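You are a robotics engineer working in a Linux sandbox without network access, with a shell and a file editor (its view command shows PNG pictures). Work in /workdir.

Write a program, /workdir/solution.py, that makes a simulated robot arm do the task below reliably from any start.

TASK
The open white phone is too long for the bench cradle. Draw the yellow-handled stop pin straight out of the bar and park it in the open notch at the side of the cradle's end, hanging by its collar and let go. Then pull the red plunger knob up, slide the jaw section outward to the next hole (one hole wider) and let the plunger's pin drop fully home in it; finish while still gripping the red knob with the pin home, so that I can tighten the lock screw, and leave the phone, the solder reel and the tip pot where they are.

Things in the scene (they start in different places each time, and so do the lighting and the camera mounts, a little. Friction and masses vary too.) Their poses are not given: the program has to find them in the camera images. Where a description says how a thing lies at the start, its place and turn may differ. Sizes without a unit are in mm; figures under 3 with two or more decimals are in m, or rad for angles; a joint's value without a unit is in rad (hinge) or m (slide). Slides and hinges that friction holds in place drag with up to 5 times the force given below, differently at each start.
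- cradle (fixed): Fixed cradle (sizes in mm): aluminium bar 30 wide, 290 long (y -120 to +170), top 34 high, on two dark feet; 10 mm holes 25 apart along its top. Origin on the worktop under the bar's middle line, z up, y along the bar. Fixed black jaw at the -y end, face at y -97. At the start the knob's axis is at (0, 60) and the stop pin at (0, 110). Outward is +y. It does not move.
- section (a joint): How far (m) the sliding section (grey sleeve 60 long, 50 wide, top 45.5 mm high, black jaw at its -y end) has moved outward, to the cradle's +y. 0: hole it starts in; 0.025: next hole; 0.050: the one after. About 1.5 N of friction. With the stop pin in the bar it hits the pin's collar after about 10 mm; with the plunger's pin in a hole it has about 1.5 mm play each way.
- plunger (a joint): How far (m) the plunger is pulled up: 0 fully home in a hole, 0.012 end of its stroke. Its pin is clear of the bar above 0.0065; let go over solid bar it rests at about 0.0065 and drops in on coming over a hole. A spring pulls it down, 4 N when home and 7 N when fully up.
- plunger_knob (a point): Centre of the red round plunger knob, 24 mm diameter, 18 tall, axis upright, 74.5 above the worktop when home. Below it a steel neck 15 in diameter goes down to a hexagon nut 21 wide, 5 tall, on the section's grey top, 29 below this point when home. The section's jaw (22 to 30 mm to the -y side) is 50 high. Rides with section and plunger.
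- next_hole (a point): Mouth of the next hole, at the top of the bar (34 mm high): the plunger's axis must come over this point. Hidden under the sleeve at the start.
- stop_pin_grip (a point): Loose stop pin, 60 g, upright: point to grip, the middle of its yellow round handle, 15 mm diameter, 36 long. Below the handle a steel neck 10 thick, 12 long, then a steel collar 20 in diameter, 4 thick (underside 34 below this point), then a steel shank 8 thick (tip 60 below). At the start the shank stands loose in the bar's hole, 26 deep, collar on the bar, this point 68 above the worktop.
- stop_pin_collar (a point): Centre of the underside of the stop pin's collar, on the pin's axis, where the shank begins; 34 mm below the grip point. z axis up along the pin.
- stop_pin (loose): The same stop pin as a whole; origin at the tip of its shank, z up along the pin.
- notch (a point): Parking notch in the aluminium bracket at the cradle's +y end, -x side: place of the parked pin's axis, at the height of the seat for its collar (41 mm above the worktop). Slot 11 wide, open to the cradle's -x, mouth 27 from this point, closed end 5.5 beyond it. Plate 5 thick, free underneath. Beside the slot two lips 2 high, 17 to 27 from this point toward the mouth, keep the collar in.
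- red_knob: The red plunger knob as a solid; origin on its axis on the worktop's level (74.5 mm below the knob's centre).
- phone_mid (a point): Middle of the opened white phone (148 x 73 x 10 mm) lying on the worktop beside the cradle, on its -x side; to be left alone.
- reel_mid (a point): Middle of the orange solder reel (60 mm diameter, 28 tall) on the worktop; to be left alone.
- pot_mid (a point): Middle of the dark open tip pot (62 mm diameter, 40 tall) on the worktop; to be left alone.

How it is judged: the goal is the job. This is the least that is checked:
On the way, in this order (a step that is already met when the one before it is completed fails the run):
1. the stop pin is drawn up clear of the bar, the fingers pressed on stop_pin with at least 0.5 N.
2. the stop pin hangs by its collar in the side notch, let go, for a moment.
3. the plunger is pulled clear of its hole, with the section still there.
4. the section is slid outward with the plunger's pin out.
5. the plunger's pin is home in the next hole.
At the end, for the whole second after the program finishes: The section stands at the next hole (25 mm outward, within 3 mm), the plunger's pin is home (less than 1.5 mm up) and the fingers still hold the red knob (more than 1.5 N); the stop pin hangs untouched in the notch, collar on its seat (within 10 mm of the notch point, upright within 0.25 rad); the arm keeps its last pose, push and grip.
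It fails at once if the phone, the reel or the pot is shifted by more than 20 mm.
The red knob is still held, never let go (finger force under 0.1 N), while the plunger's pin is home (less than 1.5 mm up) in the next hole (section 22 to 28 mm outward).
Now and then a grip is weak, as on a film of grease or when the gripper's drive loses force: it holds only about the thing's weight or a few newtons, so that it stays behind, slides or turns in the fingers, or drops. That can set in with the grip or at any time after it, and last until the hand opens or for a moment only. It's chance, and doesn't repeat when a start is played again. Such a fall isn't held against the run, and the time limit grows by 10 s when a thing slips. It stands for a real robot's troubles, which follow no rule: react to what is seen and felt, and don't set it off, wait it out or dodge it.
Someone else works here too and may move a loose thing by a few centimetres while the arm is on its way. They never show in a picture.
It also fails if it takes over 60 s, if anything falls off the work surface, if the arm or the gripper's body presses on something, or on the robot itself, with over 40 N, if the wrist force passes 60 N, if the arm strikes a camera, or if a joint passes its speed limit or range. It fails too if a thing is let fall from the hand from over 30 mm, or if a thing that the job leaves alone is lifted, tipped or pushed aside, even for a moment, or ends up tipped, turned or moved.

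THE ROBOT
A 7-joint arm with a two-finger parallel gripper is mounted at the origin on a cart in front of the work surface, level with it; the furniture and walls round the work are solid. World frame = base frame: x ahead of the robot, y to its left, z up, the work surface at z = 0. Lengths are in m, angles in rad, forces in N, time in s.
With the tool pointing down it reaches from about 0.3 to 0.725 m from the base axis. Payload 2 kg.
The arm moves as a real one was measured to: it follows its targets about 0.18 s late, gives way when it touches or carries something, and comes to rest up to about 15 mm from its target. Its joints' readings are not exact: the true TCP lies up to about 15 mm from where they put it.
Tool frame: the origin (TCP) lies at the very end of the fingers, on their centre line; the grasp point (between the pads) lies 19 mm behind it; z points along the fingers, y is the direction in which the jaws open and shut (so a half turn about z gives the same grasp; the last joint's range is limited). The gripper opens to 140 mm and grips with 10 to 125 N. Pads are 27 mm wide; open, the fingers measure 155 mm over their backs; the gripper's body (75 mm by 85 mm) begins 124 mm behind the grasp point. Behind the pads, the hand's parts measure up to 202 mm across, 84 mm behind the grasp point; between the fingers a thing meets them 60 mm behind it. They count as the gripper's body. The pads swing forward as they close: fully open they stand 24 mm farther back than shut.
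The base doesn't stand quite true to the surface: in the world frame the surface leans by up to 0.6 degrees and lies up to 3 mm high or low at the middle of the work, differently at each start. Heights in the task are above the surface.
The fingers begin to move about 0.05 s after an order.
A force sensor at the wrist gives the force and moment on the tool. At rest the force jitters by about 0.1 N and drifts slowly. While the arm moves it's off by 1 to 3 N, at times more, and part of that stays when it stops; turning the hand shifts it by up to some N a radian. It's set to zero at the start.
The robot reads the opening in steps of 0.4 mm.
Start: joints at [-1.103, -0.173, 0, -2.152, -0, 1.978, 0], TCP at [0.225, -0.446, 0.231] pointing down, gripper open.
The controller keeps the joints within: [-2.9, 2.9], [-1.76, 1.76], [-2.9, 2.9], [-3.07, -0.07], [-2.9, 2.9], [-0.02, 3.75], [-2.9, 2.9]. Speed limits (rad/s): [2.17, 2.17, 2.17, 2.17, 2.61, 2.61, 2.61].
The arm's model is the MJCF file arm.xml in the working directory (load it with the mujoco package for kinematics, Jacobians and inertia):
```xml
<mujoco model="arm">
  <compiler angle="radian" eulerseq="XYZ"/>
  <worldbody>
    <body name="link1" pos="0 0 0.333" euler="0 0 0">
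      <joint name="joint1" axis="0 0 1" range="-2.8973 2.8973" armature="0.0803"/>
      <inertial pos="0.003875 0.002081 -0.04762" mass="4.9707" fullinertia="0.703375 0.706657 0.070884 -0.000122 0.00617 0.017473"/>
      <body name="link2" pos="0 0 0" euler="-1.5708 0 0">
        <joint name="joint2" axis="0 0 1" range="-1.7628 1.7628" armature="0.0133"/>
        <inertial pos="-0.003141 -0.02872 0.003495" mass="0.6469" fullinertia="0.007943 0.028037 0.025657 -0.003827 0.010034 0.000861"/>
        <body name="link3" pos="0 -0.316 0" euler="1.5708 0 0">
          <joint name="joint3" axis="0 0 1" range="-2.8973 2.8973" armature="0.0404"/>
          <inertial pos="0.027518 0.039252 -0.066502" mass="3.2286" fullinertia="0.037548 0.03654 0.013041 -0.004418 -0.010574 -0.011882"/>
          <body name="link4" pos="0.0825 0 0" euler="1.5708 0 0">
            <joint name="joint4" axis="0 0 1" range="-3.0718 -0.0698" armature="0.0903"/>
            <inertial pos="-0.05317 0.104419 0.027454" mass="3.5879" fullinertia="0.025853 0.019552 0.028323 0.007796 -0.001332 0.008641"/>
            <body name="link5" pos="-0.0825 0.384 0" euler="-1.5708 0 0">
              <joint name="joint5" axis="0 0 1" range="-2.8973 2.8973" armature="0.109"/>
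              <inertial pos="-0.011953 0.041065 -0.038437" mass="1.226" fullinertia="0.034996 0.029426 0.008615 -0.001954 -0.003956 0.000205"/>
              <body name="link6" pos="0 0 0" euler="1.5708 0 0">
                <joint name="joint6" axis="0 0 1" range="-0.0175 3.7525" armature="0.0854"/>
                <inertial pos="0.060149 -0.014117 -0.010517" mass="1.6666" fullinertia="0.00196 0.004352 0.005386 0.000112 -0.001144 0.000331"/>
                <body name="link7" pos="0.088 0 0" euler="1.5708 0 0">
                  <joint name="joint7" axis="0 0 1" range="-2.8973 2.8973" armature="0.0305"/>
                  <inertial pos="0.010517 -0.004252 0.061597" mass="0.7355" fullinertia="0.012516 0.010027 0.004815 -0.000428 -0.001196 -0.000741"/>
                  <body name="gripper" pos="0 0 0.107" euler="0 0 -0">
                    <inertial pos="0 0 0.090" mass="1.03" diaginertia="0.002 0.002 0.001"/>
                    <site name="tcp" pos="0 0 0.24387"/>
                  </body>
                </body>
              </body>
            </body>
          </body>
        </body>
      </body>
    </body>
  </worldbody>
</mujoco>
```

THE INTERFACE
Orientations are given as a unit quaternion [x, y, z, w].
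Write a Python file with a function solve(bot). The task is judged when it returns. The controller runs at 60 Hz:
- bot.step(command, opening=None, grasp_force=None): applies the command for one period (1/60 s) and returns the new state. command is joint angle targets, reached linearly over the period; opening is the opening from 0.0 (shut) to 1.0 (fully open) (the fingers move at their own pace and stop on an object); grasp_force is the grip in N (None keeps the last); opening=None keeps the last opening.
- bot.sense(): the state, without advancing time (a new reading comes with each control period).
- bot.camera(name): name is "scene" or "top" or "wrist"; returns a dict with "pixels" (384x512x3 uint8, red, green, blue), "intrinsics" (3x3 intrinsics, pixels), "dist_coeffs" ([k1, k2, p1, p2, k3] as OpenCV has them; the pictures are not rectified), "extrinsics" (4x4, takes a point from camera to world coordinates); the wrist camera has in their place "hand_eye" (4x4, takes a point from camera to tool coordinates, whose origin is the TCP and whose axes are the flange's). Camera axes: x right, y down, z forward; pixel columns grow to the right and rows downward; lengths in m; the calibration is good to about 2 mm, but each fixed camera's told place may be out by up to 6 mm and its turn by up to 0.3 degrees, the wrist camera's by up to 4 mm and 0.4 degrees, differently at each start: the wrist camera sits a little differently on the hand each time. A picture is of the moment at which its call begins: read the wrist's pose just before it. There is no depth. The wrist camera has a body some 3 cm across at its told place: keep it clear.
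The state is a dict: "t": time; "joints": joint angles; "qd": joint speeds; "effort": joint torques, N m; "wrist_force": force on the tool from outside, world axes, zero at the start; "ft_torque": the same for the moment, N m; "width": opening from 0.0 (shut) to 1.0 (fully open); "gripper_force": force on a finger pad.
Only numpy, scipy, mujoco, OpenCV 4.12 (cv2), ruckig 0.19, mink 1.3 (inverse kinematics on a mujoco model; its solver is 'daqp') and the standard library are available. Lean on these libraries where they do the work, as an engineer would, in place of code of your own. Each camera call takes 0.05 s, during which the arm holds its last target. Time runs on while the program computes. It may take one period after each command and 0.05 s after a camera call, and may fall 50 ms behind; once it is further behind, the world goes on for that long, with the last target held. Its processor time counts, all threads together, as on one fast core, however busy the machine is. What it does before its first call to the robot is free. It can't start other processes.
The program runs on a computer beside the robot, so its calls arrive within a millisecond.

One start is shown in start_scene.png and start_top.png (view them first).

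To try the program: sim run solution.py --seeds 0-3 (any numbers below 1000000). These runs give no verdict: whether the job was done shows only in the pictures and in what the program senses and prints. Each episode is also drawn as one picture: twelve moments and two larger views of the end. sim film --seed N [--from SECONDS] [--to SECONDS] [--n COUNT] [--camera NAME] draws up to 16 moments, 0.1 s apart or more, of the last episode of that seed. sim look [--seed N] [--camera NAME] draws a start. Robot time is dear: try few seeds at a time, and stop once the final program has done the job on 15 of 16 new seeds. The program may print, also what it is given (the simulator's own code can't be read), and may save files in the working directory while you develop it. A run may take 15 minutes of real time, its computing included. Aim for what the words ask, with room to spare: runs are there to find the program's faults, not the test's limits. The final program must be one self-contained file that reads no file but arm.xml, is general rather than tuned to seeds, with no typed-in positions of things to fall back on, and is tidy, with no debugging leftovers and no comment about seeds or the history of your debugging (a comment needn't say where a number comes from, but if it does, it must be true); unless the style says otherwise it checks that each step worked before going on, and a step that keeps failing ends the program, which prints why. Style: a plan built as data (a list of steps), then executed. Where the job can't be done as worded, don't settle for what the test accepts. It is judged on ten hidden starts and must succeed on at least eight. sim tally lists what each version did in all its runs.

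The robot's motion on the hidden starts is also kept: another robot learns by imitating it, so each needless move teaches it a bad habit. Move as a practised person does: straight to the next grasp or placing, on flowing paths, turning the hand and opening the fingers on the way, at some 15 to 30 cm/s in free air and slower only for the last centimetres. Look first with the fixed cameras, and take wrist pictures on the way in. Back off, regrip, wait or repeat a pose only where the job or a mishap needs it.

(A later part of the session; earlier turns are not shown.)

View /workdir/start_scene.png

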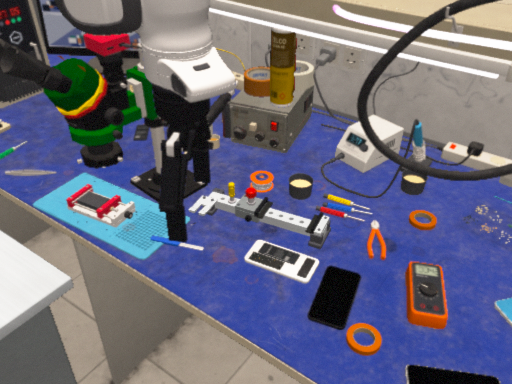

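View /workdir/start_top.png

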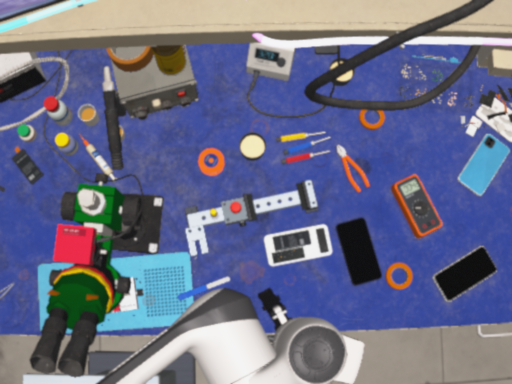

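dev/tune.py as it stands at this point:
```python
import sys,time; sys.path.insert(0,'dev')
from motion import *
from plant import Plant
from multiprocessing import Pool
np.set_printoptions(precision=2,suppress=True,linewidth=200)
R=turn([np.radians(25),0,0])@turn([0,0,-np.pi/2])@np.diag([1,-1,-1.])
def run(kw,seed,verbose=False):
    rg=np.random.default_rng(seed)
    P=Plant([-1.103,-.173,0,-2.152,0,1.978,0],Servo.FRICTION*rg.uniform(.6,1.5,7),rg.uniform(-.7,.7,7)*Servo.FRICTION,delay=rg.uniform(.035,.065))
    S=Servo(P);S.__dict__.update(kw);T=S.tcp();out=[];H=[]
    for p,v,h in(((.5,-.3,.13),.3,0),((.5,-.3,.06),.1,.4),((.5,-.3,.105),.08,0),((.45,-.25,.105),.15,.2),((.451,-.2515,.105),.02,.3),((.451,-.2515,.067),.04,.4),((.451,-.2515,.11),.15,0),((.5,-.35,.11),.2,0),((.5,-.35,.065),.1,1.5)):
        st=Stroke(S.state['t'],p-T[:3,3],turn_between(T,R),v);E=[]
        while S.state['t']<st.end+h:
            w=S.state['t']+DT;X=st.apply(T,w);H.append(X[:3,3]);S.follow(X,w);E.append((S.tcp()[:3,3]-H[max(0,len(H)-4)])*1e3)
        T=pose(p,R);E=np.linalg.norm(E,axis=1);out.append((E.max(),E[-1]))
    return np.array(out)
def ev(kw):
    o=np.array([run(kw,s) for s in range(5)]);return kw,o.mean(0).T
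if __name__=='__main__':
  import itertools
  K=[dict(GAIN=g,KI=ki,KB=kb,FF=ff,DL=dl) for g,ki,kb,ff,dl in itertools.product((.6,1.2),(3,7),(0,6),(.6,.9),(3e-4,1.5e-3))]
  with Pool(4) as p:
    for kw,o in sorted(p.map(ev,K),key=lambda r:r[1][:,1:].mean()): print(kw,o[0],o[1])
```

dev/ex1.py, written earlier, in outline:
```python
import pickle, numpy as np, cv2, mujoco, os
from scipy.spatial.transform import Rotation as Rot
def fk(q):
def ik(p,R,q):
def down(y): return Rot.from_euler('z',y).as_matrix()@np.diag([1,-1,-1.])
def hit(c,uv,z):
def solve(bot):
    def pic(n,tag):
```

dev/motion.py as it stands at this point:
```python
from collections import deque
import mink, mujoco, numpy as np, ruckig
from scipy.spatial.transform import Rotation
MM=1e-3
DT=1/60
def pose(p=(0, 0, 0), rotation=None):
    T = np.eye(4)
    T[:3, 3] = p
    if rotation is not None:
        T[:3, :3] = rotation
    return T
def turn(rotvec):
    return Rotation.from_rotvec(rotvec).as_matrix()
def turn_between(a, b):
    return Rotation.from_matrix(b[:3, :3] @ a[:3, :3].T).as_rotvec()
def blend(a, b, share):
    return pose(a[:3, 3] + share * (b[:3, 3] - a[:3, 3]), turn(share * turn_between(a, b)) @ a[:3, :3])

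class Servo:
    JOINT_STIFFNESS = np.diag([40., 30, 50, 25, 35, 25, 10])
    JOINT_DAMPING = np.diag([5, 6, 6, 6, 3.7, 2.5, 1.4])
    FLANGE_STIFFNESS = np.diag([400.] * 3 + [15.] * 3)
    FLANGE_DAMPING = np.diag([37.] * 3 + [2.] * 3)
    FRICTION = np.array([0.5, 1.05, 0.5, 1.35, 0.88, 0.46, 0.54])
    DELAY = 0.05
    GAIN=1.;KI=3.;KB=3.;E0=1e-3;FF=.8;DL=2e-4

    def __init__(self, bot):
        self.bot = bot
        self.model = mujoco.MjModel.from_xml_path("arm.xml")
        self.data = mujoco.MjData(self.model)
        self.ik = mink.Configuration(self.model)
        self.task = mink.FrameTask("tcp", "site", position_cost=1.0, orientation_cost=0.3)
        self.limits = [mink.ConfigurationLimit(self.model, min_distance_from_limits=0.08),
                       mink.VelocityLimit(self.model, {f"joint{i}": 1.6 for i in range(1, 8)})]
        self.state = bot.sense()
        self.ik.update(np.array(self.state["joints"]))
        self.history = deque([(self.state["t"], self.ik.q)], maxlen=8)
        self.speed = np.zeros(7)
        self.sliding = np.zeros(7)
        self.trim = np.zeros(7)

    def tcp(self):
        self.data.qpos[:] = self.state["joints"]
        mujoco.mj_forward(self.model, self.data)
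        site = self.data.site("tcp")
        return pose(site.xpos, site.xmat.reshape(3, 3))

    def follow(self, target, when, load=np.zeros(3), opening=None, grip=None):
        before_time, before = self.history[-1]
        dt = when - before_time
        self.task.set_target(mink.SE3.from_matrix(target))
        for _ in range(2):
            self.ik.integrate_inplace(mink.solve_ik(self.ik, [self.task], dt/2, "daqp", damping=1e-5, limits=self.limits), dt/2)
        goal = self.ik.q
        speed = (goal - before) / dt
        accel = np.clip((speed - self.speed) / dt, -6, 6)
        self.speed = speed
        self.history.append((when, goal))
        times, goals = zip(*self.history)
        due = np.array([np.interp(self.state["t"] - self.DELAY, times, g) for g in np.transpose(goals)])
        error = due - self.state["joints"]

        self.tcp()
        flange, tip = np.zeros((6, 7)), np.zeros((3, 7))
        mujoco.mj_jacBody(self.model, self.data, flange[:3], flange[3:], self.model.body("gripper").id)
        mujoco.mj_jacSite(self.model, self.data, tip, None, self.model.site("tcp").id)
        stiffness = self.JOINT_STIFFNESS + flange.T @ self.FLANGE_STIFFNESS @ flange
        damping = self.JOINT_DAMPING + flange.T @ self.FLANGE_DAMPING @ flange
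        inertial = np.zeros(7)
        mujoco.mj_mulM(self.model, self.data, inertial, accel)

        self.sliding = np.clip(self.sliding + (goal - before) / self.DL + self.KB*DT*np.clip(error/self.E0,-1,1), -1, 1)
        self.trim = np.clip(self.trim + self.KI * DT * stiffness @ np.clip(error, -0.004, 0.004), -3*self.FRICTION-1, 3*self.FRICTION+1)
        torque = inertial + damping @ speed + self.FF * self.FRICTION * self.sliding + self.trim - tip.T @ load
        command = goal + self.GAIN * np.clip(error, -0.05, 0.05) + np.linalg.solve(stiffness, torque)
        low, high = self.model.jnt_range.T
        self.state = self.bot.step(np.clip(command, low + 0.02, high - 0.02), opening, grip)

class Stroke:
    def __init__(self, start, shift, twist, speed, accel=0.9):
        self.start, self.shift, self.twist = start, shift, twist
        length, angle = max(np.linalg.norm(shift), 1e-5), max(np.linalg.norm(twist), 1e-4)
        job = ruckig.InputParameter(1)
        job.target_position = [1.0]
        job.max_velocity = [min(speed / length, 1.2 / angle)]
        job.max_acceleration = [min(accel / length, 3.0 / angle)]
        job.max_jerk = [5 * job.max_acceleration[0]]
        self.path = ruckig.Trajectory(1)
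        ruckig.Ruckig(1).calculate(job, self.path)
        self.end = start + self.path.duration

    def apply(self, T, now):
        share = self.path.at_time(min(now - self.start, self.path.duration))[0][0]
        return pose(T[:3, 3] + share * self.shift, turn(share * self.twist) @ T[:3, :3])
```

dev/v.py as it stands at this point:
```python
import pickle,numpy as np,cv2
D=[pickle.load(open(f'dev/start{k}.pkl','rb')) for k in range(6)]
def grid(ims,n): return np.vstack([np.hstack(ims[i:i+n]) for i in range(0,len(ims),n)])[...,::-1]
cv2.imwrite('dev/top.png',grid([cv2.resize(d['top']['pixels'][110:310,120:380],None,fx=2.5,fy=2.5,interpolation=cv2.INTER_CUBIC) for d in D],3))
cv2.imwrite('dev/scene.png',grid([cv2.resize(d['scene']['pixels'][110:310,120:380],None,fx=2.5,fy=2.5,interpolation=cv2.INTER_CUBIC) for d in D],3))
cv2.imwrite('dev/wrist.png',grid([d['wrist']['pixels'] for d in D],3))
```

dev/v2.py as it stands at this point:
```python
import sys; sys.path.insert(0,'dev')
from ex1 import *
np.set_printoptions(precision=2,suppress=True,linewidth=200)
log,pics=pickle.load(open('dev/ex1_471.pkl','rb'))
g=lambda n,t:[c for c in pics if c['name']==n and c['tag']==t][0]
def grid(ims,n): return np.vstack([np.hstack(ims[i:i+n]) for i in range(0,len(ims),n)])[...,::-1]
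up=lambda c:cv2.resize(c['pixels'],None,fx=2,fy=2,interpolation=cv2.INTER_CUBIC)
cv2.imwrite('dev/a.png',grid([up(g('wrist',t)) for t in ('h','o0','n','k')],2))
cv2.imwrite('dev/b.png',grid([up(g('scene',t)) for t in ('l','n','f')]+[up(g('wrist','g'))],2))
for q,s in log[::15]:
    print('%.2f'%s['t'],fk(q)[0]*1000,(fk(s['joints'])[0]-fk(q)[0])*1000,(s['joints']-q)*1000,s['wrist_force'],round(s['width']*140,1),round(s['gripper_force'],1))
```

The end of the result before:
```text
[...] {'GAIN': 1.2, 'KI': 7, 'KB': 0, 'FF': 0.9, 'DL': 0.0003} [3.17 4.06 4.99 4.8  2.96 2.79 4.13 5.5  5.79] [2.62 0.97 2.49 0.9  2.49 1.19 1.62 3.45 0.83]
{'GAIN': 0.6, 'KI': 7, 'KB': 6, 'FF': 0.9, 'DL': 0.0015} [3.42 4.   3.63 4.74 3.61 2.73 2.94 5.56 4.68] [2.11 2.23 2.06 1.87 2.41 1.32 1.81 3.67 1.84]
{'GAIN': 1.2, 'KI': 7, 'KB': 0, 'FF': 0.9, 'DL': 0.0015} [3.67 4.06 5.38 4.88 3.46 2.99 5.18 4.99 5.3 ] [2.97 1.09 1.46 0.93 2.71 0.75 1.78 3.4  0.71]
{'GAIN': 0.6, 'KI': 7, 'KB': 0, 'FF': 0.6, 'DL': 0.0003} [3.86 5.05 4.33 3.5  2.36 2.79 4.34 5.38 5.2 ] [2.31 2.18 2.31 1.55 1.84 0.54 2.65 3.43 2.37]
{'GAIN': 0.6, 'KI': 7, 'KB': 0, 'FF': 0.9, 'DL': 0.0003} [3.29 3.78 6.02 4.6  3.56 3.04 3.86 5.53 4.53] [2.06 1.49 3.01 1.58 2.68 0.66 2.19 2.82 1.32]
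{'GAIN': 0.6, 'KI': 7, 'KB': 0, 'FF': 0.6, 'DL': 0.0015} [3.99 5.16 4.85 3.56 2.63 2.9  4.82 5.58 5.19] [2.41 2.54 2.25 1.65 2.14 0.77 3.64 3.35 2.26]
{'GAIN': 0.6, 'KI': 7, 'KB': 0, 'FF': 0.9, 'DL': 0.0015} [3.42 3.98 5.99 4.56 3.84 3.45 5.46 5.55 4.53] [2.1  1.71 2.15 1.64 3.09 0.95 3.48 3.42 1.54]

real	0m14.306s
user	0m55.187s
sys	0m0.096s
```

```bash
cd /workdir; python3 - <<'E'
s=open('dev/motion.py').read()
a=s.index("        self.sliding = np.clip(self.sliding + (goal");b=s.index("        low, high")
s=s[:a]+'''        rate = (due - self.due) / dt - self.state["qd"]
        self.due = due
        spring = self.GAIN * stiffness + self.KC * tip.T @ tip
        feedback = spring @ np.clip(error + self.TD * rate, -0.05, 0.05)
        self.sliding = np.clip(self.sliding + (goal - before) / self.DL + self.KB*DT*np.clip(feedback/self.FRICTION/self.E0,-1,1), -1, 1)
        lack = DT * spring @ np.clip(error, -0.006, 0.006)
        self.trim = np.clip(self.trim + self.KI * lack, -3*self.FRICTION-1, 3*self.FRICTION+1)
        self.friction = np.clip(self.friction + self.KF * lack * np.clip(speed / 0.02, -1, 1), .4*self.FRICTION, 1.8*self.FRICTION)
        torque = inertial + damping @ speed + self.FF * self.friction * self.sliding + self.trim - tip.T @ load + feedback
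        command = goal + np.linalg.solve(stiffness, torque)
'''+s[b:]
s=s.replace("        self.trim = np.zeros(7)\n","        self.trim = np.zeros(7)\n        self.friction = self.FRICTION.copy()\n        self.due = self.ik.q\n")
open('dev/motion.py','w').write(s)
s=open('dev/tune.py').read()
s=s[:s.index("def ev")]+'''
N=dict(GAIN=1.2,KC=500,TD=.06,DL=3e-4,KB=6,E0=.3,KI=1.5,KF=1.5,DELAY=.05)
def ev(x):
    kw={k:float('%.3g'%(v*np.exp(a))) for (k,v),a in zip(N.items(),x)};kw['FF']=.95
    o=np.array([run(kw,s) for s in range(8)]);r=np.sqrt((o**2).mean(0)).T
    return r[0].mean()*.3+r[1][[1,3,4,5,8]].mean()+r[0][5]*.3,kw,r
if __name__=='__main__':
  mu=np.zeros(len(N));sd=np.r_[np.ones(len(N)-1)*.5,.1];rg=np.random.default_rng(0)
  with Pool(4) as p:
    for it in range(12):
        X=mu+sd*rg.standard_normal((24,len(N)));X[0]=mu;r=p.map(ev,X);k=np.argsort([a[0] for a in r])[:6];mu=X[k].mean(0);sd=.6*sd+.4*X[k].std(0)*1.15
        print(round(r[k[0]][0],2),r[k[0]][1],*r[k[0]][2])
'''
open('dev/tune.py','w').write(s)
E
time OMP_NUM_THREADS=1 python3 dev/tune.py
```

```text
1.35 {'GAIN': 0.757, 'KC': 398.0, 'TD': 0.067, 'DL': 0.000181, 'KB': 5.4, 'E0': 0.277, 'KI': 1.97, 'KF': 1.67, 'DELAY': 0.0518, 'FF': 0.95} [1.95 1.77 1.26 1.45 1.01 1.08 1.3  2.87 1.88] [0.78 0.77 0.94 0.39 0.62 0.73 0.89 1.8  0.19]
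1.38 {'GAIN': 0.776, 'KC': 377.0, 'TD': 0.0408, 'DL': 0.000224, 'KB': 5.65, 'E0': 0.304, 'KI': 1.95, 'KF': 1.16, 'DELAY': 0.0514, 'FF': 0.95} [2.06 1.74 1.46 1.38 1.1  1.1  1.38 3.25 2.48] [0.7  0.85 0.82 0.35 0.67 0.42 0.74 2.21 0.31]
1.27 {'GAIN': 0.785, 'KC': 319.0, 'TD': 0.0415, 'DL': 0.000228, 'KB': 5.26, 'E0': 0.318, 'KI': 1.75, 'KF': 0.867, 'DELAY': 0.0536, 'FF': 0.95} [2.22 1.77 1.48 1.36 0.99 0.91 1.26 3.23 2.24] [0.75 0.69 0.8  0.36 0.64 0.4  0.63 1.91 0.31]
1.15 {'GAIN': 0.921, 'KC': 317.0, 'TD': 0.0596, 'DL': 0.00021, 'KB': 4.48, 'E0': 0.317, 'KI': 1.88, 'KF': 0.743, 'DELAY': 0.0586, 'FF': 0.95} [2.68 1.74 1.48 1.48 0.87 0.88 1.42 2.97 1.81] [0.86 0.43 0.76 0.3  0.59 0.34 0.64 1.63 0.2 ]
1.15 {'GAIN': 0.899, 'KC': 299.0, 'TD': 0.0529, 'DL': 0.000226, 'KB': 5.05, 'E0': 0.286, 'KI': 1.65, 'KF': 0.987, 'DELAY': 0.0584, 'FF': 0.95} [2.67 1.76 1.46 1.45 0.83 0.89 1.32 3.09 1.96] [0.87 0.49 0.72 0.33 0.55 0.31 0.55 1.71 0.18]
1.16 {'GAIN': 0.859, 'KC': 266.0, 'TD': 0.0562, 'DL': 0.000197, 'KB': 4.64, 'E0': 0.307, 'KI': 1.57, 'KF': 1.04, 'DELAY': 0.0579, 'FF': 0.95} [2.59 1.81 1.42 1.39 0.8  0.87 1.3  3.08 1.85] [0.86 0.52 0.72 0.36 0.58 0.32 0.55 1.59 0.17]
1.13 {'GAIN': 0.871, 'KC': 294.0, 'TD': 0.0573, 'DL': 0.000165, 'KB': 4.75, 'E0': 0.341, 'KI': 1.8, 'KF': 1.11, 'DELAY': 0.058, 'FF': 0.95} [2.61 1.76 1.4  1.39 0.78 0.87 1.26 3.05 1.91] [0.87 0.46 0.73 0.33 0.53 0.33 0.54 1.67 0.16]
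1.12 {'GAIN': 1.01, 'KC': 211.0, 'TD': 0.057, 'DL': 0.000114, 'KB': 4.14, 'E0': 0.373, 'KI': 1.89, 'KF': 1.33, 'DELAY': 0.0576, 'FF': 0.95} [2.6  1.81 1.36 1.41 0.7  0.88 1.22 3.07 1.97] [0.89 0.51 0.72 0.33 0.48 0.32 0.55 1.72 0.17]
1.11 {'GAIN': 0.939, 'KC': 273.0, 'TD': 0.062, 'DL': 0.000119, 'KB': 4.89, 'E0': 0.255, 'KI': 2.11, 'KF': 1.13, 'DELAY': 0.0572, 'FF': 0.95} [2.47 1.73 1.36 1.4  0.77 0.83 1.27 2.96 1.87] [0.84 0.45 0.74 0.3  0.5  0.36 0.65 1.68 0.26]
1.09 {'GAIN': 1.04, 'KC': 280.0, 'TD': 0.0585, 'DL': 0.000108, 'KB': 4.47, 'E0': 0.349, 'KI': 1.65, 'KF': 1.0, 'DELAY': 0.0566, 'FF': 0.95} [2.34 1.67 1.31 1.36 0.76 0.83 1.18 2.89 1.85] [0.77 0.47 0.8  0.28 0.49 0.4  0.67 1.71 0.22]
1.1 {'GAIN': 1.07, 'KC': 267.0, 'TD': 0.0582, 'DL': 0.000124, 'KB': 5.07, 'E0': 0.375, 'KI': 1.57, 'KF': 0.935, 'DELAY': 0.0578, 'FF': 0.95} [2.53 1.72 1.37 1.4  0.75 0.84 1.22 2.93 1.83] [0.81 0.46 0.78 0.3  0.49 0.37 0.63 1.67 0.21]
1.09 {'GAIN': 1.08, 'KC': 282.0, 'TD': 0.0557, 'DL': 0.000104, 'KB': 4.72, 'E0': 0.421, 'KI': 1.64, 'KF': 0.984, 'DELAY': 0.0571, 'FF': 0.95} [2.41 1.67 1.34 1.38 0.76 0.83 1.21 2.92 1.92] [0.78 0.47 0.78 0.29 0.49 0.39 0.65 1.77 0.17]

real	3m35.500s
user	14m7.778s
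sys	0m0.402s
```

```bash
cd /workdir; sed -i 's/    DELAY = 0.05/    DELAY = 0.057/; s/    GAIN=1.;KI=3.*/    GAIN=.95;KC=280;TD=.057;DL=1.5e-4;KB=4.7;E0=.35;KI=1.7;KF=1.;FF=.95/' dev/motion.py
cat > dev/vision.py <<'E'
import cv2, numpy as np
from motion import *
inv=np.linalg.inv
def carry(T, points):
    return np.asarray(points) @ T[:3, :3].T + T[:3, 3]

def side(a, b, z, pitch=3.0):
    """Edge samples from a to b (mm), the bright face on the left: rows of point and outward normal."""
    a, b = np.array(a, float), np.array(b, float)
    length = np.linalg.norm(b - a)
    n = max(2, round(length / pitch) + 1)
    dx, dy = (b - a) / length
    return np.c_[np.linspace(a, b, n) * MM, np.full(n, z * MM), np.tile([dy, -dx, 0], (n, 1))]

def spot(x, y, z, radius, n=10):
    a = np.linspace(0, 2 * np.pi, n, endpoint=False)
    out = np.c_[np.cos(a), np.sin(a), np.zeros(n)]
    return np.c_[(np.array([x, y, z]) + radius * out) * MM, -out]

PARTS = [
    side((15, -82), (15, 14), 34, 5), side((-15, 14), (-15, -82), 34, 5),
    side((15, 96), (15, 167), 34), side((-15, 136), (-15, 96), 34), side((12, 170), (-12, 170), 34),
    side((-64, 140), (-19, 140), 41), side((-18, 180), (-64, 180), 41),
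    side((-47, 154.5), (-64, 154.5), 41), side((-64, 165.5), (-47, 165.5), 41),
    side((-44.5, 163), (-44.5, 157), 41),
    side((-77, 177), (-77, 168), 43), side((-77, 152), (-77, 143), 43),
    *(spot(0, y, 34, 5) for y in (-65, -40, -15, 10, 135)),
    *(spot(-22, y, 41.5, 3.75) for y in (149, 171))]
CRADLE_EDGES=np.vstack(PARTS)

class Picture:
    def __init__(self, shot, camera):
        self.rgb = np.asarray(shot["pixels"])
        self.K, self.dist = np.array(shot["intrinsics"], float), np.array(shot["dist_coeffs"], float)
        self.camera = camera
        self.r, self.g, self.b = cv2.split(self.rgb.astype(np.float32))

    def project(self, points, frame=np.eye(4)):
        local = carry(inv(self.camera) @ frame, np.reshape(points, (-1, 3)))
        return cv2.projectPoints(local, np.zeros(3), np.zeros(3), self.K, self.dist)[0][:, 0]

    def rays(self, pixels):
        flat = cv2.undistortPoints(np.array(pixels, float).reshape(-1, 1, 2), self.K, self.dist)[:, 0]
        return np.c_[flat, np.ones(len(flat))] @ self.camera[:3, :3].T

    def at_height(self, pixels, z):
        rays, eye = self.rays(pixels), self.camera[:3, 3]
        return eye + rays * (z - eye[2]) / rays[:, 2:]

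    def outline(self, edges, frame):
        at = self.project(edges[:, :3], frame)
        along = self.project(edges[:, :3] + np.cross([0, 0, MM], edges[:, 3:]), frame) - at
        out = self.project(edges[:, :3] + MM * edges[:, 3:], frame) - at
        normal = along[:, ::-1] * [1, -1]
        normal *= np.sign(np.sum(normal * out, 1, keepdims=True)) / np.linalg.norm(normal, axis=1, keepdims=True)
        return at, normal

def sample(image, pixels):
    return cv2.remap(image, pixels.astype(np.float32), None, cv2.INTER_LINEAR, borderMode=cv2.BORDER_REPLICATE)

def find_edges(image, at, normal, reach, contrast):
    """Distance along each normal to the steepest fall in the image, and whether there is one."""
    steps = np.arange(-reach - 1.5, reach + 1.6, 0.5)
    profile = sample(image, at[:, None] + normal[:, None] * steps[:, None])
    fall = profile[:, :-4] - profile[:, 4:]
    k = fall[:, 1:-1].argmax(1) + 1
    rows = np.arange(len(at))
    a, b, c = (fall[rows, k + i] for i in (-1, 0, 1))
    offset = steps[k + 2] + 0.25 * (c - a) / np.maximum(2 * b - a - c, 1e-3)
    inside = np.all((at > 3) & (at < np.array(image.shape[::-1]) - 4), 1)
    return offset, inside & (b > contrast) & (b >= a) & (b >= c)

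def nudge(frame, change, pivot):
    R = turn(change[3:6])
    return frame @ pose(change[:3] + pivot - R @ pivot, R)

def fit_edges(picture, image, edges, frame, spread, reaches=(5, 3, 2), hidden=None, contrast=25):
    pivot = edges[:, :3].mean(0)
    spread = np.r_[spread, 0.3]
    change = np.zeros(7)
    for reach in reaches:
        at, normal = picture.outline(edges, nudge(frame, change, pivot))
        offset, seen = find_edges(image, at, normal, reach, contrast)
        if hidden is not None:
            seen &= sample(hidden, (at + normal * offset[:, None])[None])[0] == 0
        J = np.ones((len(at), 7))
        for i, step in enumerate(np.eye(7)[:6] * 1e-5):
            J[:, i] = np.sum((picture.project(edges[:, :3], nudge(frame, change + step, pivot)) - at) * normal, 1) / 1e-5
        miss = left = offset - change[6]
        for scale in (reach / 2, reach / 4, reach / 6):
            weight = seen / (1 + (left / scale) ** 2) ** 2 / 0.4 ** 2
            step = np.linalg.solve(J.T * weight @ J + np.diag(spread ** -2), J.T @ (weight * miss) - change / spread ** 2)
            left = miss - J @ step
        change += step
    fit_edges.dbg=(at,normal,offset,seen,left,change)
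    return nudge(frame, change, pivot), seen & (abs(left) < 0.7)

def best_shift(image, at, normal, reach):
    smooth = cv2.GaussianBlur(image, (0, 0), 1.2)
    gx, gy = (np.pad(cv2.Sobel(smooth, cv2.CV_32F, *d) / 8, reach) for d in ((1, 0), (0, 1)))
    norm = np.hypot(gx, gy) + 8
    gx, gy = gx / norm, gy / norm
    score = np.zeros((2 * reach + 1,) * 2, np.float32)
    for (u, v), (nx, ny) in zip(np.rint(at).astype(int), normal.tolist()):
        if 0 <= u < image.shape[1] and 0 <= v < image.shape[0]:
            window = np.s_[v:v + 2 * reach + 1, u:u + 2 * reach + 1]
            score -= nx * gx[window] + ny * gy[window]
    return np.array(cv2.minMaxLoc(score)[3]) - reach

def blobs(mask, least, most):
    count, labels, stats, centres = cv2.connectedComponentsWithStats(mask.astype(np.uint8))
    return [centres[i] for i in range(1, count) if least <= stats[i, cv2.CC_STAT_AREA] <= most]

def find_cradle(top):
    red = (top.r > 100) & (top.r > 1.8 * np.maximum(top.g, top.b))
    yaws = Rotation.from_euler("z", np.arange(0, 360, 3)[:,None], degrees=True).as_matrix()
    knob = np.array([0, .06, .08])
    edges = CRADLE_EDGES[::3]
    best = (-np.inf, None)
    for centre in blobs(red, 45, 170):
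        point = top.at_height(centre, knob[2])[0]
        shade = [sample(top.r, top.project(point + (edges[:, :3] + d * edges[:, 3:] - knob) @ yaws.transpose(0, 2, 1)).reshape(len(yaws), -1, 2)) for d in (-4 * MM, 4 * MM)]
        score = np.clip(shade[0] - shade[1], -60, 60).mean(1)
        if score.max() > best[0]:
            R = yaws[score.argmax()]
            best = (score.max(), pose(point - R @ knob, R))
    frame, matched = fit_edges(top, top.r, CRADLE_EDGES, best[1], [.01, .01, 1e-5, 1e-5, 1e-5, .1], (2, 2))
    return frame, matched.mean(), best[0]

def finger_mask(p):
    dark=(np.maximum(p.r,p.b)<38).astype(np.uint8)
    return cv2.dilate(dark,np.ones((5,5),np.uint8))

def refit(p, frame, search):
    if search:
        at, normal = p.outline(CRADLE_EDGES, frame)
        anchor = carry(frame, [0, .11, .034])
        moved = p.at_height(p.project(anchor) + best_shift(p.r, at, normal, search), anchor[2])[0]
        frame = pose(moved - anchor) @ frame
    return fit_edges(p, p.r, CRADLE_EDGES, frame, [.01]*3+[.02]*3, (6,4,2,2), finger_mask(p))

def draw(p,k=2):
    at,n,o,s,l,ch=fit_edges.dbg
    im=cv2.resize(p.rgb,None,fx=k,fy=k,interpolation=cv2.INTER_CUBIC)
    for a,ss,ll in zip(at,s,l): cv2.circle(im,tuple(np.rint((a+.5)*k-.5).astype(int)),1,(0,255,0) if ss and abs(ll)<.7 else (255,0,255),-1)
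    return im
def grid(ims,n):
    ims=list(ims)+[ims[0]*0]*(-len(ims)%n)
    return np.vstack([np.hstack(ims[i:i+n]) for i in range(0,len(ims),n)])[...,::-1]
def show(T): return np.r_[T[:3,3]*1e3,Rotation.from_matrix(T[:3,:3]).as_euler('xyz',degrees=True)].round(2)
E
cat > dev/t1.py <<'E'
import sys,pickle,time; sys.path.insert(0,'dev')
from vision import *
from ex1 import fk
np.set_printoptions(precision=2,suppress=True,linewidth=200);cv2.setNumThreads(1)
for k in range(6):
    d=pickle.load(open(f'dev/start{k}.pkl','rb'));t=time.time();F,a,b=find_cradle(Picture(d['top'],np.array(d['top']['extrinsics'])));print(show(F),a,b,time.time()-t)
log,pics=pickle.load(open('dev/ex1_471.pkl','rb'))
F0=find_cradle(Picture(pics[0],np.array(pics[0]['extrinsics'])))[0];ims=[];L=[]
for c in pics[3:]:
    if c['name']!='wrist':continue
    p=Picture(c,pose(*fk(c['s']['joints']))@c['hand_eye']);t=time.time();F,mt=refit(p,F0,35);print(c['tag'],show(F@pose([0,.11,.05])),mt.mean().round(2),fit_edges.dbg[4][mt].std().round(2),fit_edges.dbg[5][6].round(2),round(time.time()-t,3));ims.append(draw(p))
    L.append(np.where(fit_edges.dbg[3],fit_edges.dbg[4],np.nan))
i=0
for P in PARTS: print(P[0,:3]*1e3,np.nanmedian(np.array(L)[:,i:i+len(P)],0));i+=len(P)
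cv2.imwrite('dev/a.png',grid([ims[i] for i in(0,-4,-3,-1)],2))
E
OMP_NUM_THREADS=1 python3 dev/t1.py 2>&1 | grep -v -i warn
```

View /workdir/dev/a.png

```text
[ 526.17 -413.69   -0.     -0.     -0.    -14.62] 0.9488372093023256 59.565987 0.03367042541503906
[ 501.78 -447.37   -0.      0.     -0.     -0.24] 0.9767441860465116 59.331596 0.01956486701965332
[ 453.98 -382.43    0.     -0.     -0.    -16.9 ] 0.9627906976744186 56.91047 0.014632463455200195
[ 536.6  -379.1    -0.      0.     -0.     10.12] 0.9767441860465116 56.325237 0.01299142837524414
[ 443.11 -398.85   -0.     -0.     -0.     -9.15] 0.9720930232558139 59.69812 0.018133163452148438
[ 569.66 -419.64   -0.     -0.     -0.    -14.99] 0.9627906976744186 59.68339 0.014062881469726562
h [ 484.84 -293.2    60.53    0.19   -2.5   -16.56] 0.89 0.26 0.23 0.018
l [ 485.92 -291.08   57.36   -0.63   -1.87  -16.62] 0.82 0.23 0.24 0.013
o0 [ 485.9  -291.08   57.4    -0.61   -1.86  -16.62] 0.82 0.24 0.23 0.012
o0.107 [ 485.92 -291.08   57.45   -0.61   -1.85  -16.62] 0.83 0.24 0.23 0.012
o0.17 [ 485.94 -291.08   57.34   -0.64   -1.85  -16.62] 0.83 0.23 0.24 0.011
o0.25 [ 485.86 -291.06   57.45   -0.6    -1.92  -16.6 ] 0.82 0.23 0.24 0.014
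s [ 485.61 -290.88   57.62   -0.62   -2.61  -16.62] 0.82 0.2 0.18 0.013
s [ 485.63 -290.9    57.58   -0.64   -2.58  -16.62] 0.82 0.2 0.19 0.012
s [ 485.95 -291.01   57.4    -0.66   -2.2   -16.71] 0.8 0.2 0.2 0.012
s [ 485.97 -291.02   57.38   -0.67   -2.18  -16.72] 0.8 0.2 0.2 0.011
s [ 485.87 -291.01   57.53   -0.57   -2.37  -16.68] 0.81 0.22 0.19 0.012
s [ 485.87 -291.04   57.6    -0.55   -2.37  -16.67] 0.81 0.22 0.19 0.013
n [ 485.38 -289.69   59.03   -0.64   -3.12  -16.36] 0.74 0.25 0.2 0.014
k [ 485.23 -291.21   55.36   -1.07   -1.5   -16.74] 0.84 0.21 0.23 0.013
f [ 480.82 -297.88   51.09   -2.1    -0.86  -17.22] 0.86 0.21 0.66 0.013
g [ 484.43 -297.07   57.27   -0.56   -2.46  -16.97] 0.9 0.21 0.46 0.012
[ 15. -82.  34.] [ 0.13  0.24  0.17  0.12  0.11  0.13  0.14  0.14  0.17  0.09  0.02  0.01  0.14  0.01  0.01 -0.03 -0.02  0.04  0.11  0.13]
[-15.  14.  34.] [-0.11 -0.1  -0.19 -0.13 -0.12 -0.1  -0.08 -0.07 -0.06 -0.06 -0.05 -0.06  0.01  0.04  0.07  0.07  0.02 -0.08 -0.09  0.05]
[15. 96. 34.] [-0.05  0.02  0.    0.09  0.    0.46  0.53  0.25  0.11  0.12  0.17  0.19  0.15  0.17  0.22  0.18  0.18  0.2   0.14  0.12  0.1   0.2   0.21  0.19  0.11]
[-15. 136.  34.] [-0.07 -0.07 -0.06 -0.07 -0.08 -0.11 -0.1  -0.1  -0.04 -0.04 -0.04 -0.01  0.   -0.01]
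[ 12. 170.  34.] [-0.07 -0.07 -0.09 -0.14 -0.08 -0.03  0.21  0.08  0.1 ]
[-64. 140.  41.] [-0.22 -0.25 -0.18 -0.19 -0.12 -0.06 -0.18  0.02 -0.01  0.03  0.    0.09  0.11  0.12  0.12 -0.06]
[-18. 180.  41.] [-0.16 -0.18 -0.24 -0.21 -0.23 -0.12 -0.25 -0.1   0.03 -0.34 -0.11 -0.03 -0.09 -0.09  0.01 -0.07]
[-47.  154.5  41. ] [-0.08 -0.01  0.05  0.13  0.18  0.17  0.14]
[-64.  165.5  41. ] [-0.18 -0.07 -0.06  0.06  0.04 -0.04 -0.07]
[-44.5 163.   41. ] [1.9  1.91 1.95]
[-77. 177.  43.] [1.52 1.46 1.47 1.49]
[-77. 152.  43.] [1.57 1.66 1.67 1.67]
[  5. -65.  34.] [ 0.17  0.13  0.18  0.08 -0.09 -0.25 -0.49 -0.27 -0.01  0.12]
[  5. -40.  34.] [ 0.1   0.03  0.02 -0.14 -0.16 -0.22 -0.31 -0.04  0.09  0.19]
[  5. -15.  34.] [ 0.16 -0.   -0.11 -0.3  -0.25 -0.27 -0.29  0.03  0.25  0.27]
[ 5. 10. 34.] [ 0.08 -0.1   0.26  0.13 -0.41 -0.4  -0.19  0.04  0.26  0.25]
[  5. 135.  34.] [ 0.28  0.24  0.22  0.14 -0.06 -0.08 -0.15 -0.08 -0.01  0.2 ]
[-18.25 149.    41.5 ] [ 1.58  1.31  0.59 -0.39 -1.46 -2.09 -1.8  -0.55  0.52  1.43]
[-18.25 171.    41.5 ] [ 1.61  1.24  0.48 -0.31 -1.49 -2.18 -1.85 -0.66  0.33  1.22]
```

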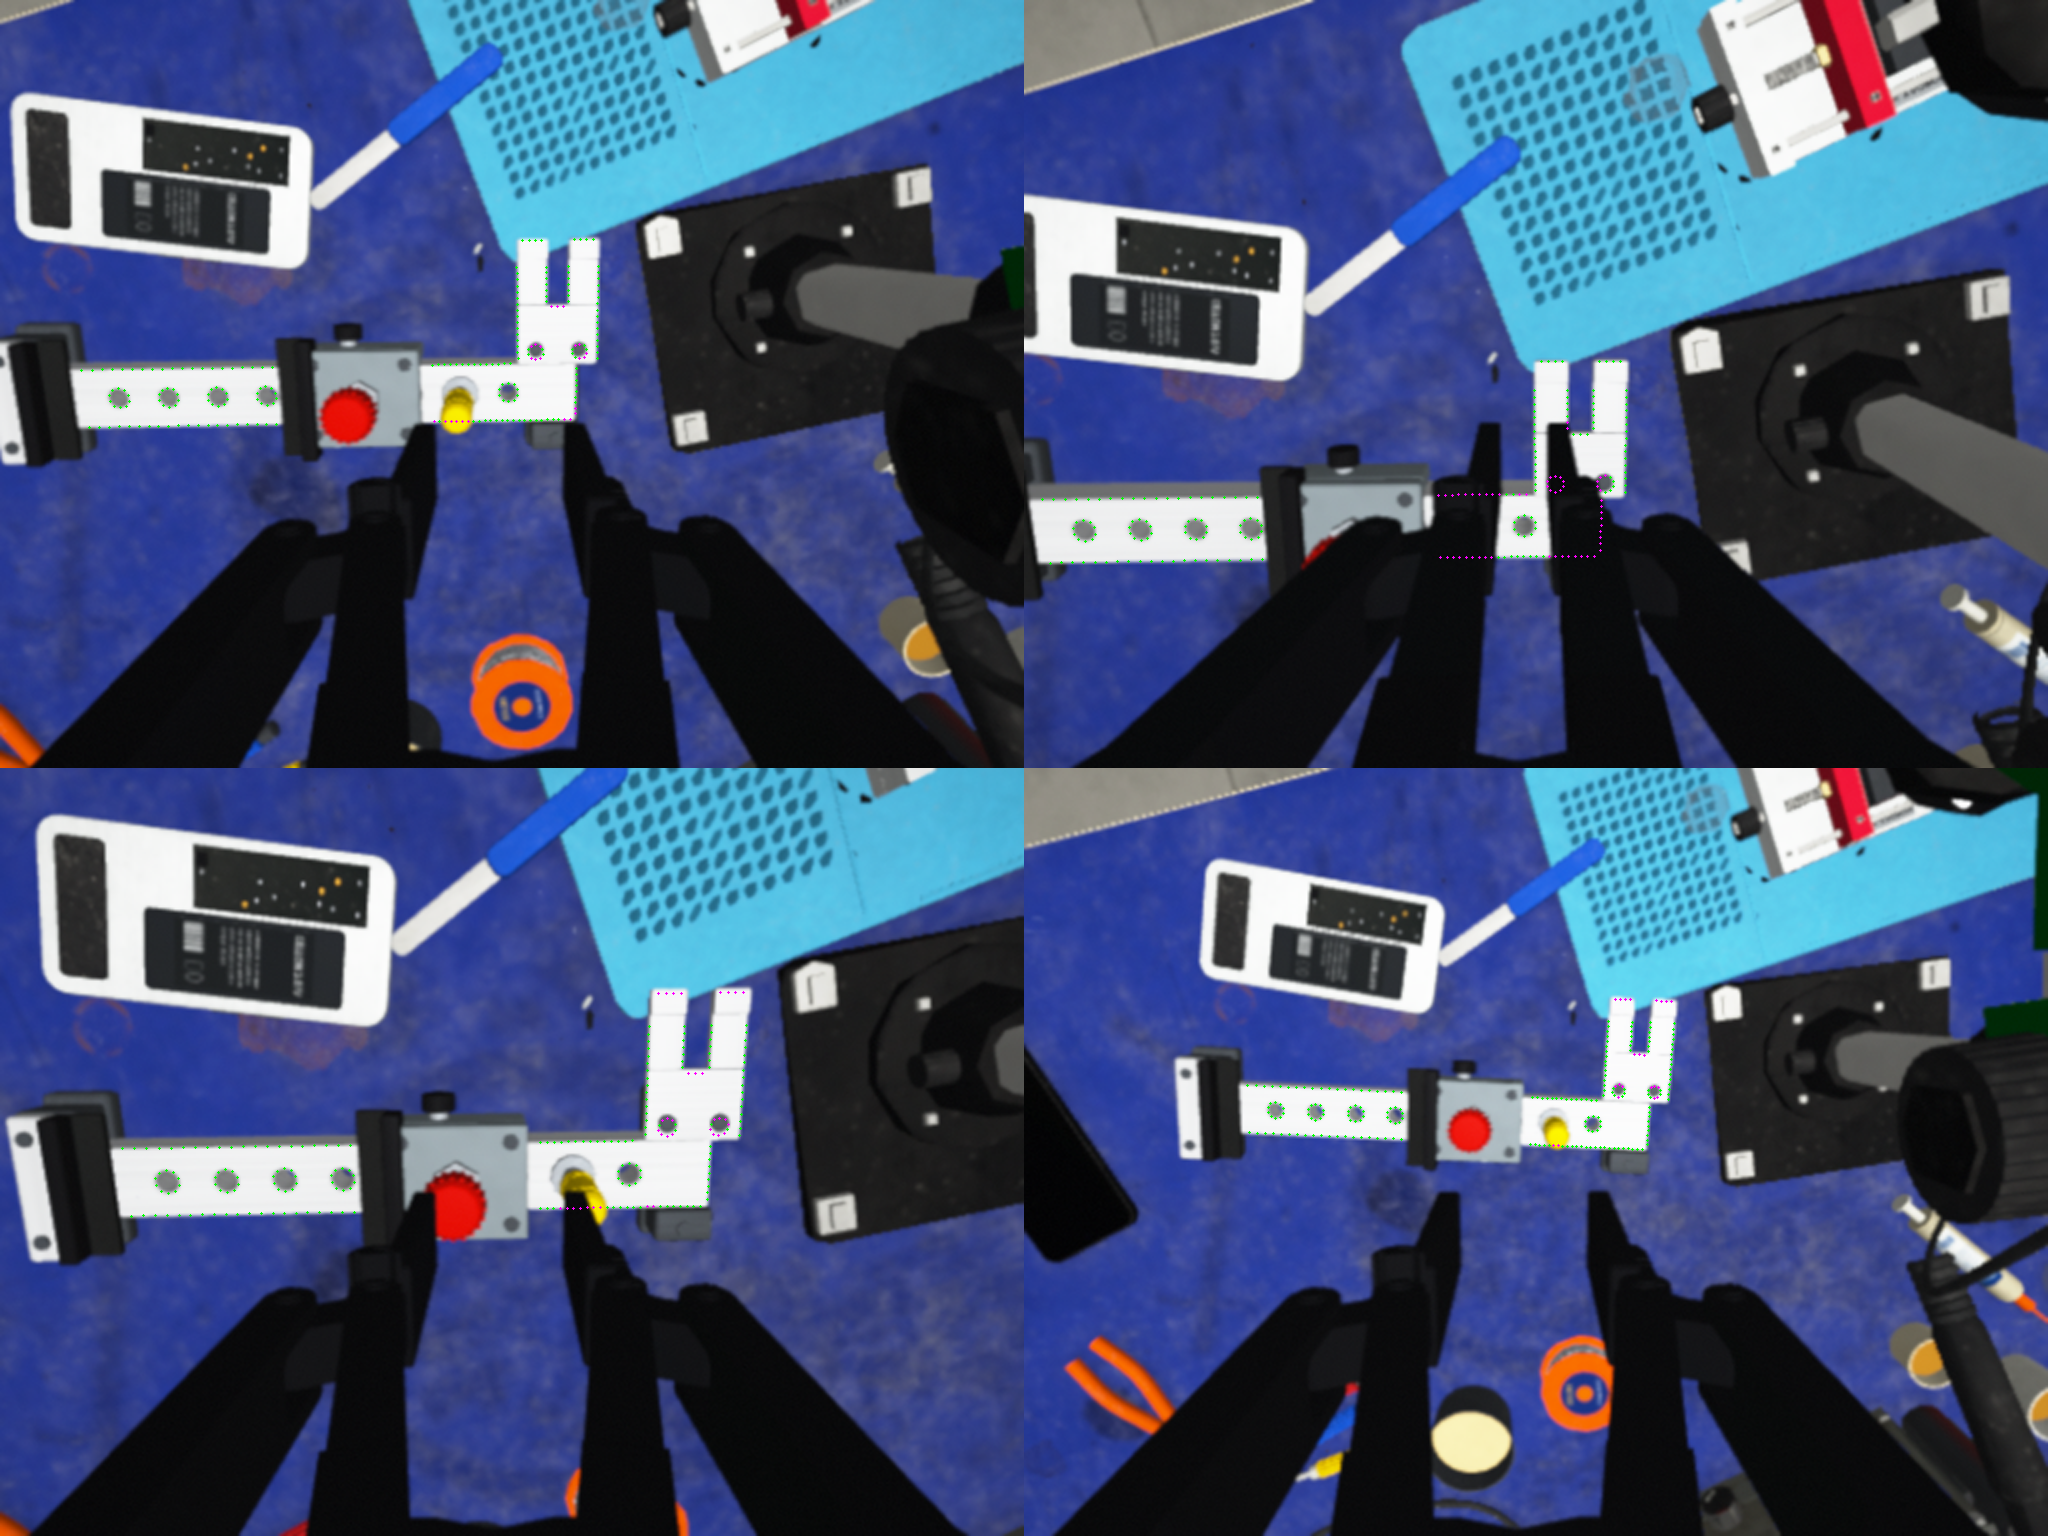

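```bash
cd /workdir; cat > dev/rec.py <<'E'
import pickle,numpy as np
class Rec:
    def __init__(s,bot): s.bot=bot;s.log=[];s.pics=[]
    def sense(s): return s.bot.sense()
    def step(s,c,opening=None,grasp_force=None):
        r=s.bot.step(c,opening,grasp_force);s.log.append((np.array(c),r,opening));return r
    def camera(s,n):
        st=s.bot.sense();c=s.bot.camera(n);s.pics.append(dict(c,s=st,name=n));return c
    def save(s,tag,extra=None):
        c=[p for p in s.pics if p['name']=='top'][0];k=int(abs(np.array(c['extrinsics'])[0,3])*1e7)%10000
        pickle.dump((s.log,s.pics,extra),open(f'dev/{tag}_{k}.pkl','wb'));print('saved',f'{tag}_{k}')
E
cat > dev/ex2.py <<'E'
import sys; sys.path.insert(0,'/workdir/dev')
from vision import *
from rec import Rec
cv2.setNumThreads(1)
R=turn([np.radians(25),0,0])@turn([0,0,-np.pi/2])@np.diag([1,-1,-1.])
def solve(bot):
    np.set_printoptions(precision=2,suppress=True)
    bot=Rec(bot);c=bot.camera('top');F=find_cradle(Picture(c,np.array(c['extrinsics'])))[0];bot.camera('wrist')
    S=Servo(bot);T=S.tcp();H=[]
    for p,v,h,op in(((0,.11,.16),.3,.1,40),((0,.115,.115),.15,.4,34),((-.05,.16,.115),.15,.4,15),((0,.065,.115),.15,.4,44),((0,.09,.115),.05,.4,24)):
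        G=F@pose(p,R);st=Stroke(S.state['t'],G[:3,3]-T[:3,3],turn_between(T,G),v);E=[];shot=False
        while S.state['t']<st.end+h:
            w=S.state['t']+DT;X=st.apply(T,w);H.append(np.r_[w,X[:3,3]]);S.follow(X,w,opening=op/140);A=np.array(H[-9:])
            E.append((S.tcp()[:3,3]-[np.interp(S.state['t']-S.DELAY,A[:,0],A[:,i]) for i in(1,2,3)])*1e3)
            if not shot and w>st.end-.35: shot=True;bot.camera('wrist');S.state=bot.sense()
        bot.camera('wrist');bot.camera('scene');S.state=bot.sense()
        T=G;print(np.linalg.norm(E,axis=1)[::5].round(1).tolist(),S.state['wrist_force'])
    bot.save('ex2')
E
sim run dev/ex2.py --seeds 2-4
```

```text
seed 2: ran (8.67 s)
  peaks (forces smoothed over 0.04 s; joint_speed as a share of its limit): {'wrist_N': 2.05, 'joint_speed': 0.45}
  printed:
    [0.0, 0.1, 0.6, 1.3, 1.2, 0.9, 0.6, 0.8, 1.4, 0.3, 2.2, 1.0, 0.5, 0.5, 0.3, 0.5, 0.4, 0.8, 0.8, 0.1, 0.2, 0.1] [-0.32 -0.51 -0.43]
    [0.1, 0.1, 0.3, 0.6, 0.3, 0.6, 0.5, 0.6, 0.3, 0.3, 0.3, 0.3, 0.3] [-0.3  -0.55 -0.11]
    [0.3, 0.3, 0.3, 0.4, 0.3, 0.2, 0.3, 0.4, 0.7, 0.5, 0.2, 0.2, 0.2, 0.2] [-0.18 -0.54 -0.27]
    [0.2, 0.3, 0.8, 0.7, 0.5, 0.2, 0.3, 0.2, 0.1, 0.2, 0.5, 0.4, 0.6, 0.1, 0.2, 0.2, 0.2, 0.2] [-0.37 -0.3  -0.16]
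    [0.2, 0.3, 0.6, 0.0, 0.4, 0.4, 0.4, 0.3, 0.5, 0.4, 0.5, 0.5, 0.5] [-0.48 -0.37 -0.19]
    saved ex2_9933
seed 3: ran (8.48 s)
  peaks (forces smoothed over 0.04 s; joint_speed as a share of its limit): {'wrist_N': 2.21, 'joint_speed': 0.38}
  printed:
    [0.0, 0.1, 0.6, 1.3, 1.3, 0.9, 0.7, 0.3, 0.5, 0.4, 0.8, 0.5, 0.4, 0.2, 0.1, 0.7, 0.7, 0.3, 0.4, 0.3] [ 0.01 -0.32 -0.14]
    [0.3, 0.3, 0.5, 0.6, 0.2, 0.6, 0.5, 0.6, 0.3, 0.3, 0.3, 0.3, 0.3] [ 0.07 -0.35 -0.04]
    [0.3, 0.4, 0.4, 0.7, 0.6, 0.2, 0.5, 0.5, 0.7, 0.5, 0.2, 0.2, 0.2, 0.2] [ 0.12 -0.28 -0.14]
    [0.2, 0.2, 0.6, 0.7, 0.4, 0.3, 0.2, 0.1, 0.2, 0.6, 1.4, 1.0, 1.0, 1.0, 0.4, 0.3, 0.3, 0.3] [ 0.17 -0.25 -0.19]
    [0.3, 0.3, 0.7, 0.2, 0.4, 0.5, 0.3, 0.3, 0.4, 0.3, 0.3, 0.3, 0.3] [ 0.16 -0.22 -0.17]
    saved ex2_9306
seed 4: ran (8.8 s)
  peaks (forces smoothed over 0.04 s; joint_speed as a share of its limit): {'wrist_N': 2.0, 'joint_speed': 0.44}
  printed:
    [0.0, 0.0, 0.6, 1.3, 1.2, 0.9, 0.6, 0.6, 1.3, 0.6, 2.1, 0.7, 0.6, 0.5, 0.2, 0.7, 0.5, 0.3, 0.2, 0.6, 0.7, 0.3, 0.4, 0.4] [-0.3   0.58 -0.22]
    [0.4, 0.4, 0.4, 0.4, 0.5, 0.6, 0.6, 0.6, 0.3, 0.4, 0.3, 0.4, 0.3] [-0.08  0.84 -0.02]
    [0.3, 0.3, 0.4, 0.5, 0.4, 0.3, 0.4, 0.6, 0.7, 0.6, 0.2, 0.3, 0.3, 0.3] [-0.02  0.54 -0.1 ]
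    [0.3, 0.3, 0.7, 0.6, 0.5, 0.1, 0.3, 0.2, 0.1, 0.2, 0.5, 0.4, 0.6, 0.2, 0.3, 0.3, 0.3, 0.3] [-0.42  0.62 -0.07]
    [0.3, 0.3, 0.7, 0.1, 0.4, 0.4, 0.3, 0.2, 0.5, 0.5, 0.4, 0.4, 0.5] [-0.19  0.62 -0.16]
    saved ex2_658
seed 2 drawn, picture: /workdir/pics/film_11_2.png
seed 3 drawn, picture: /workdir/pics/film_11_3.png
seed 4 drawn, picture: /workdir/pics/film_11_4.png
3 run
```

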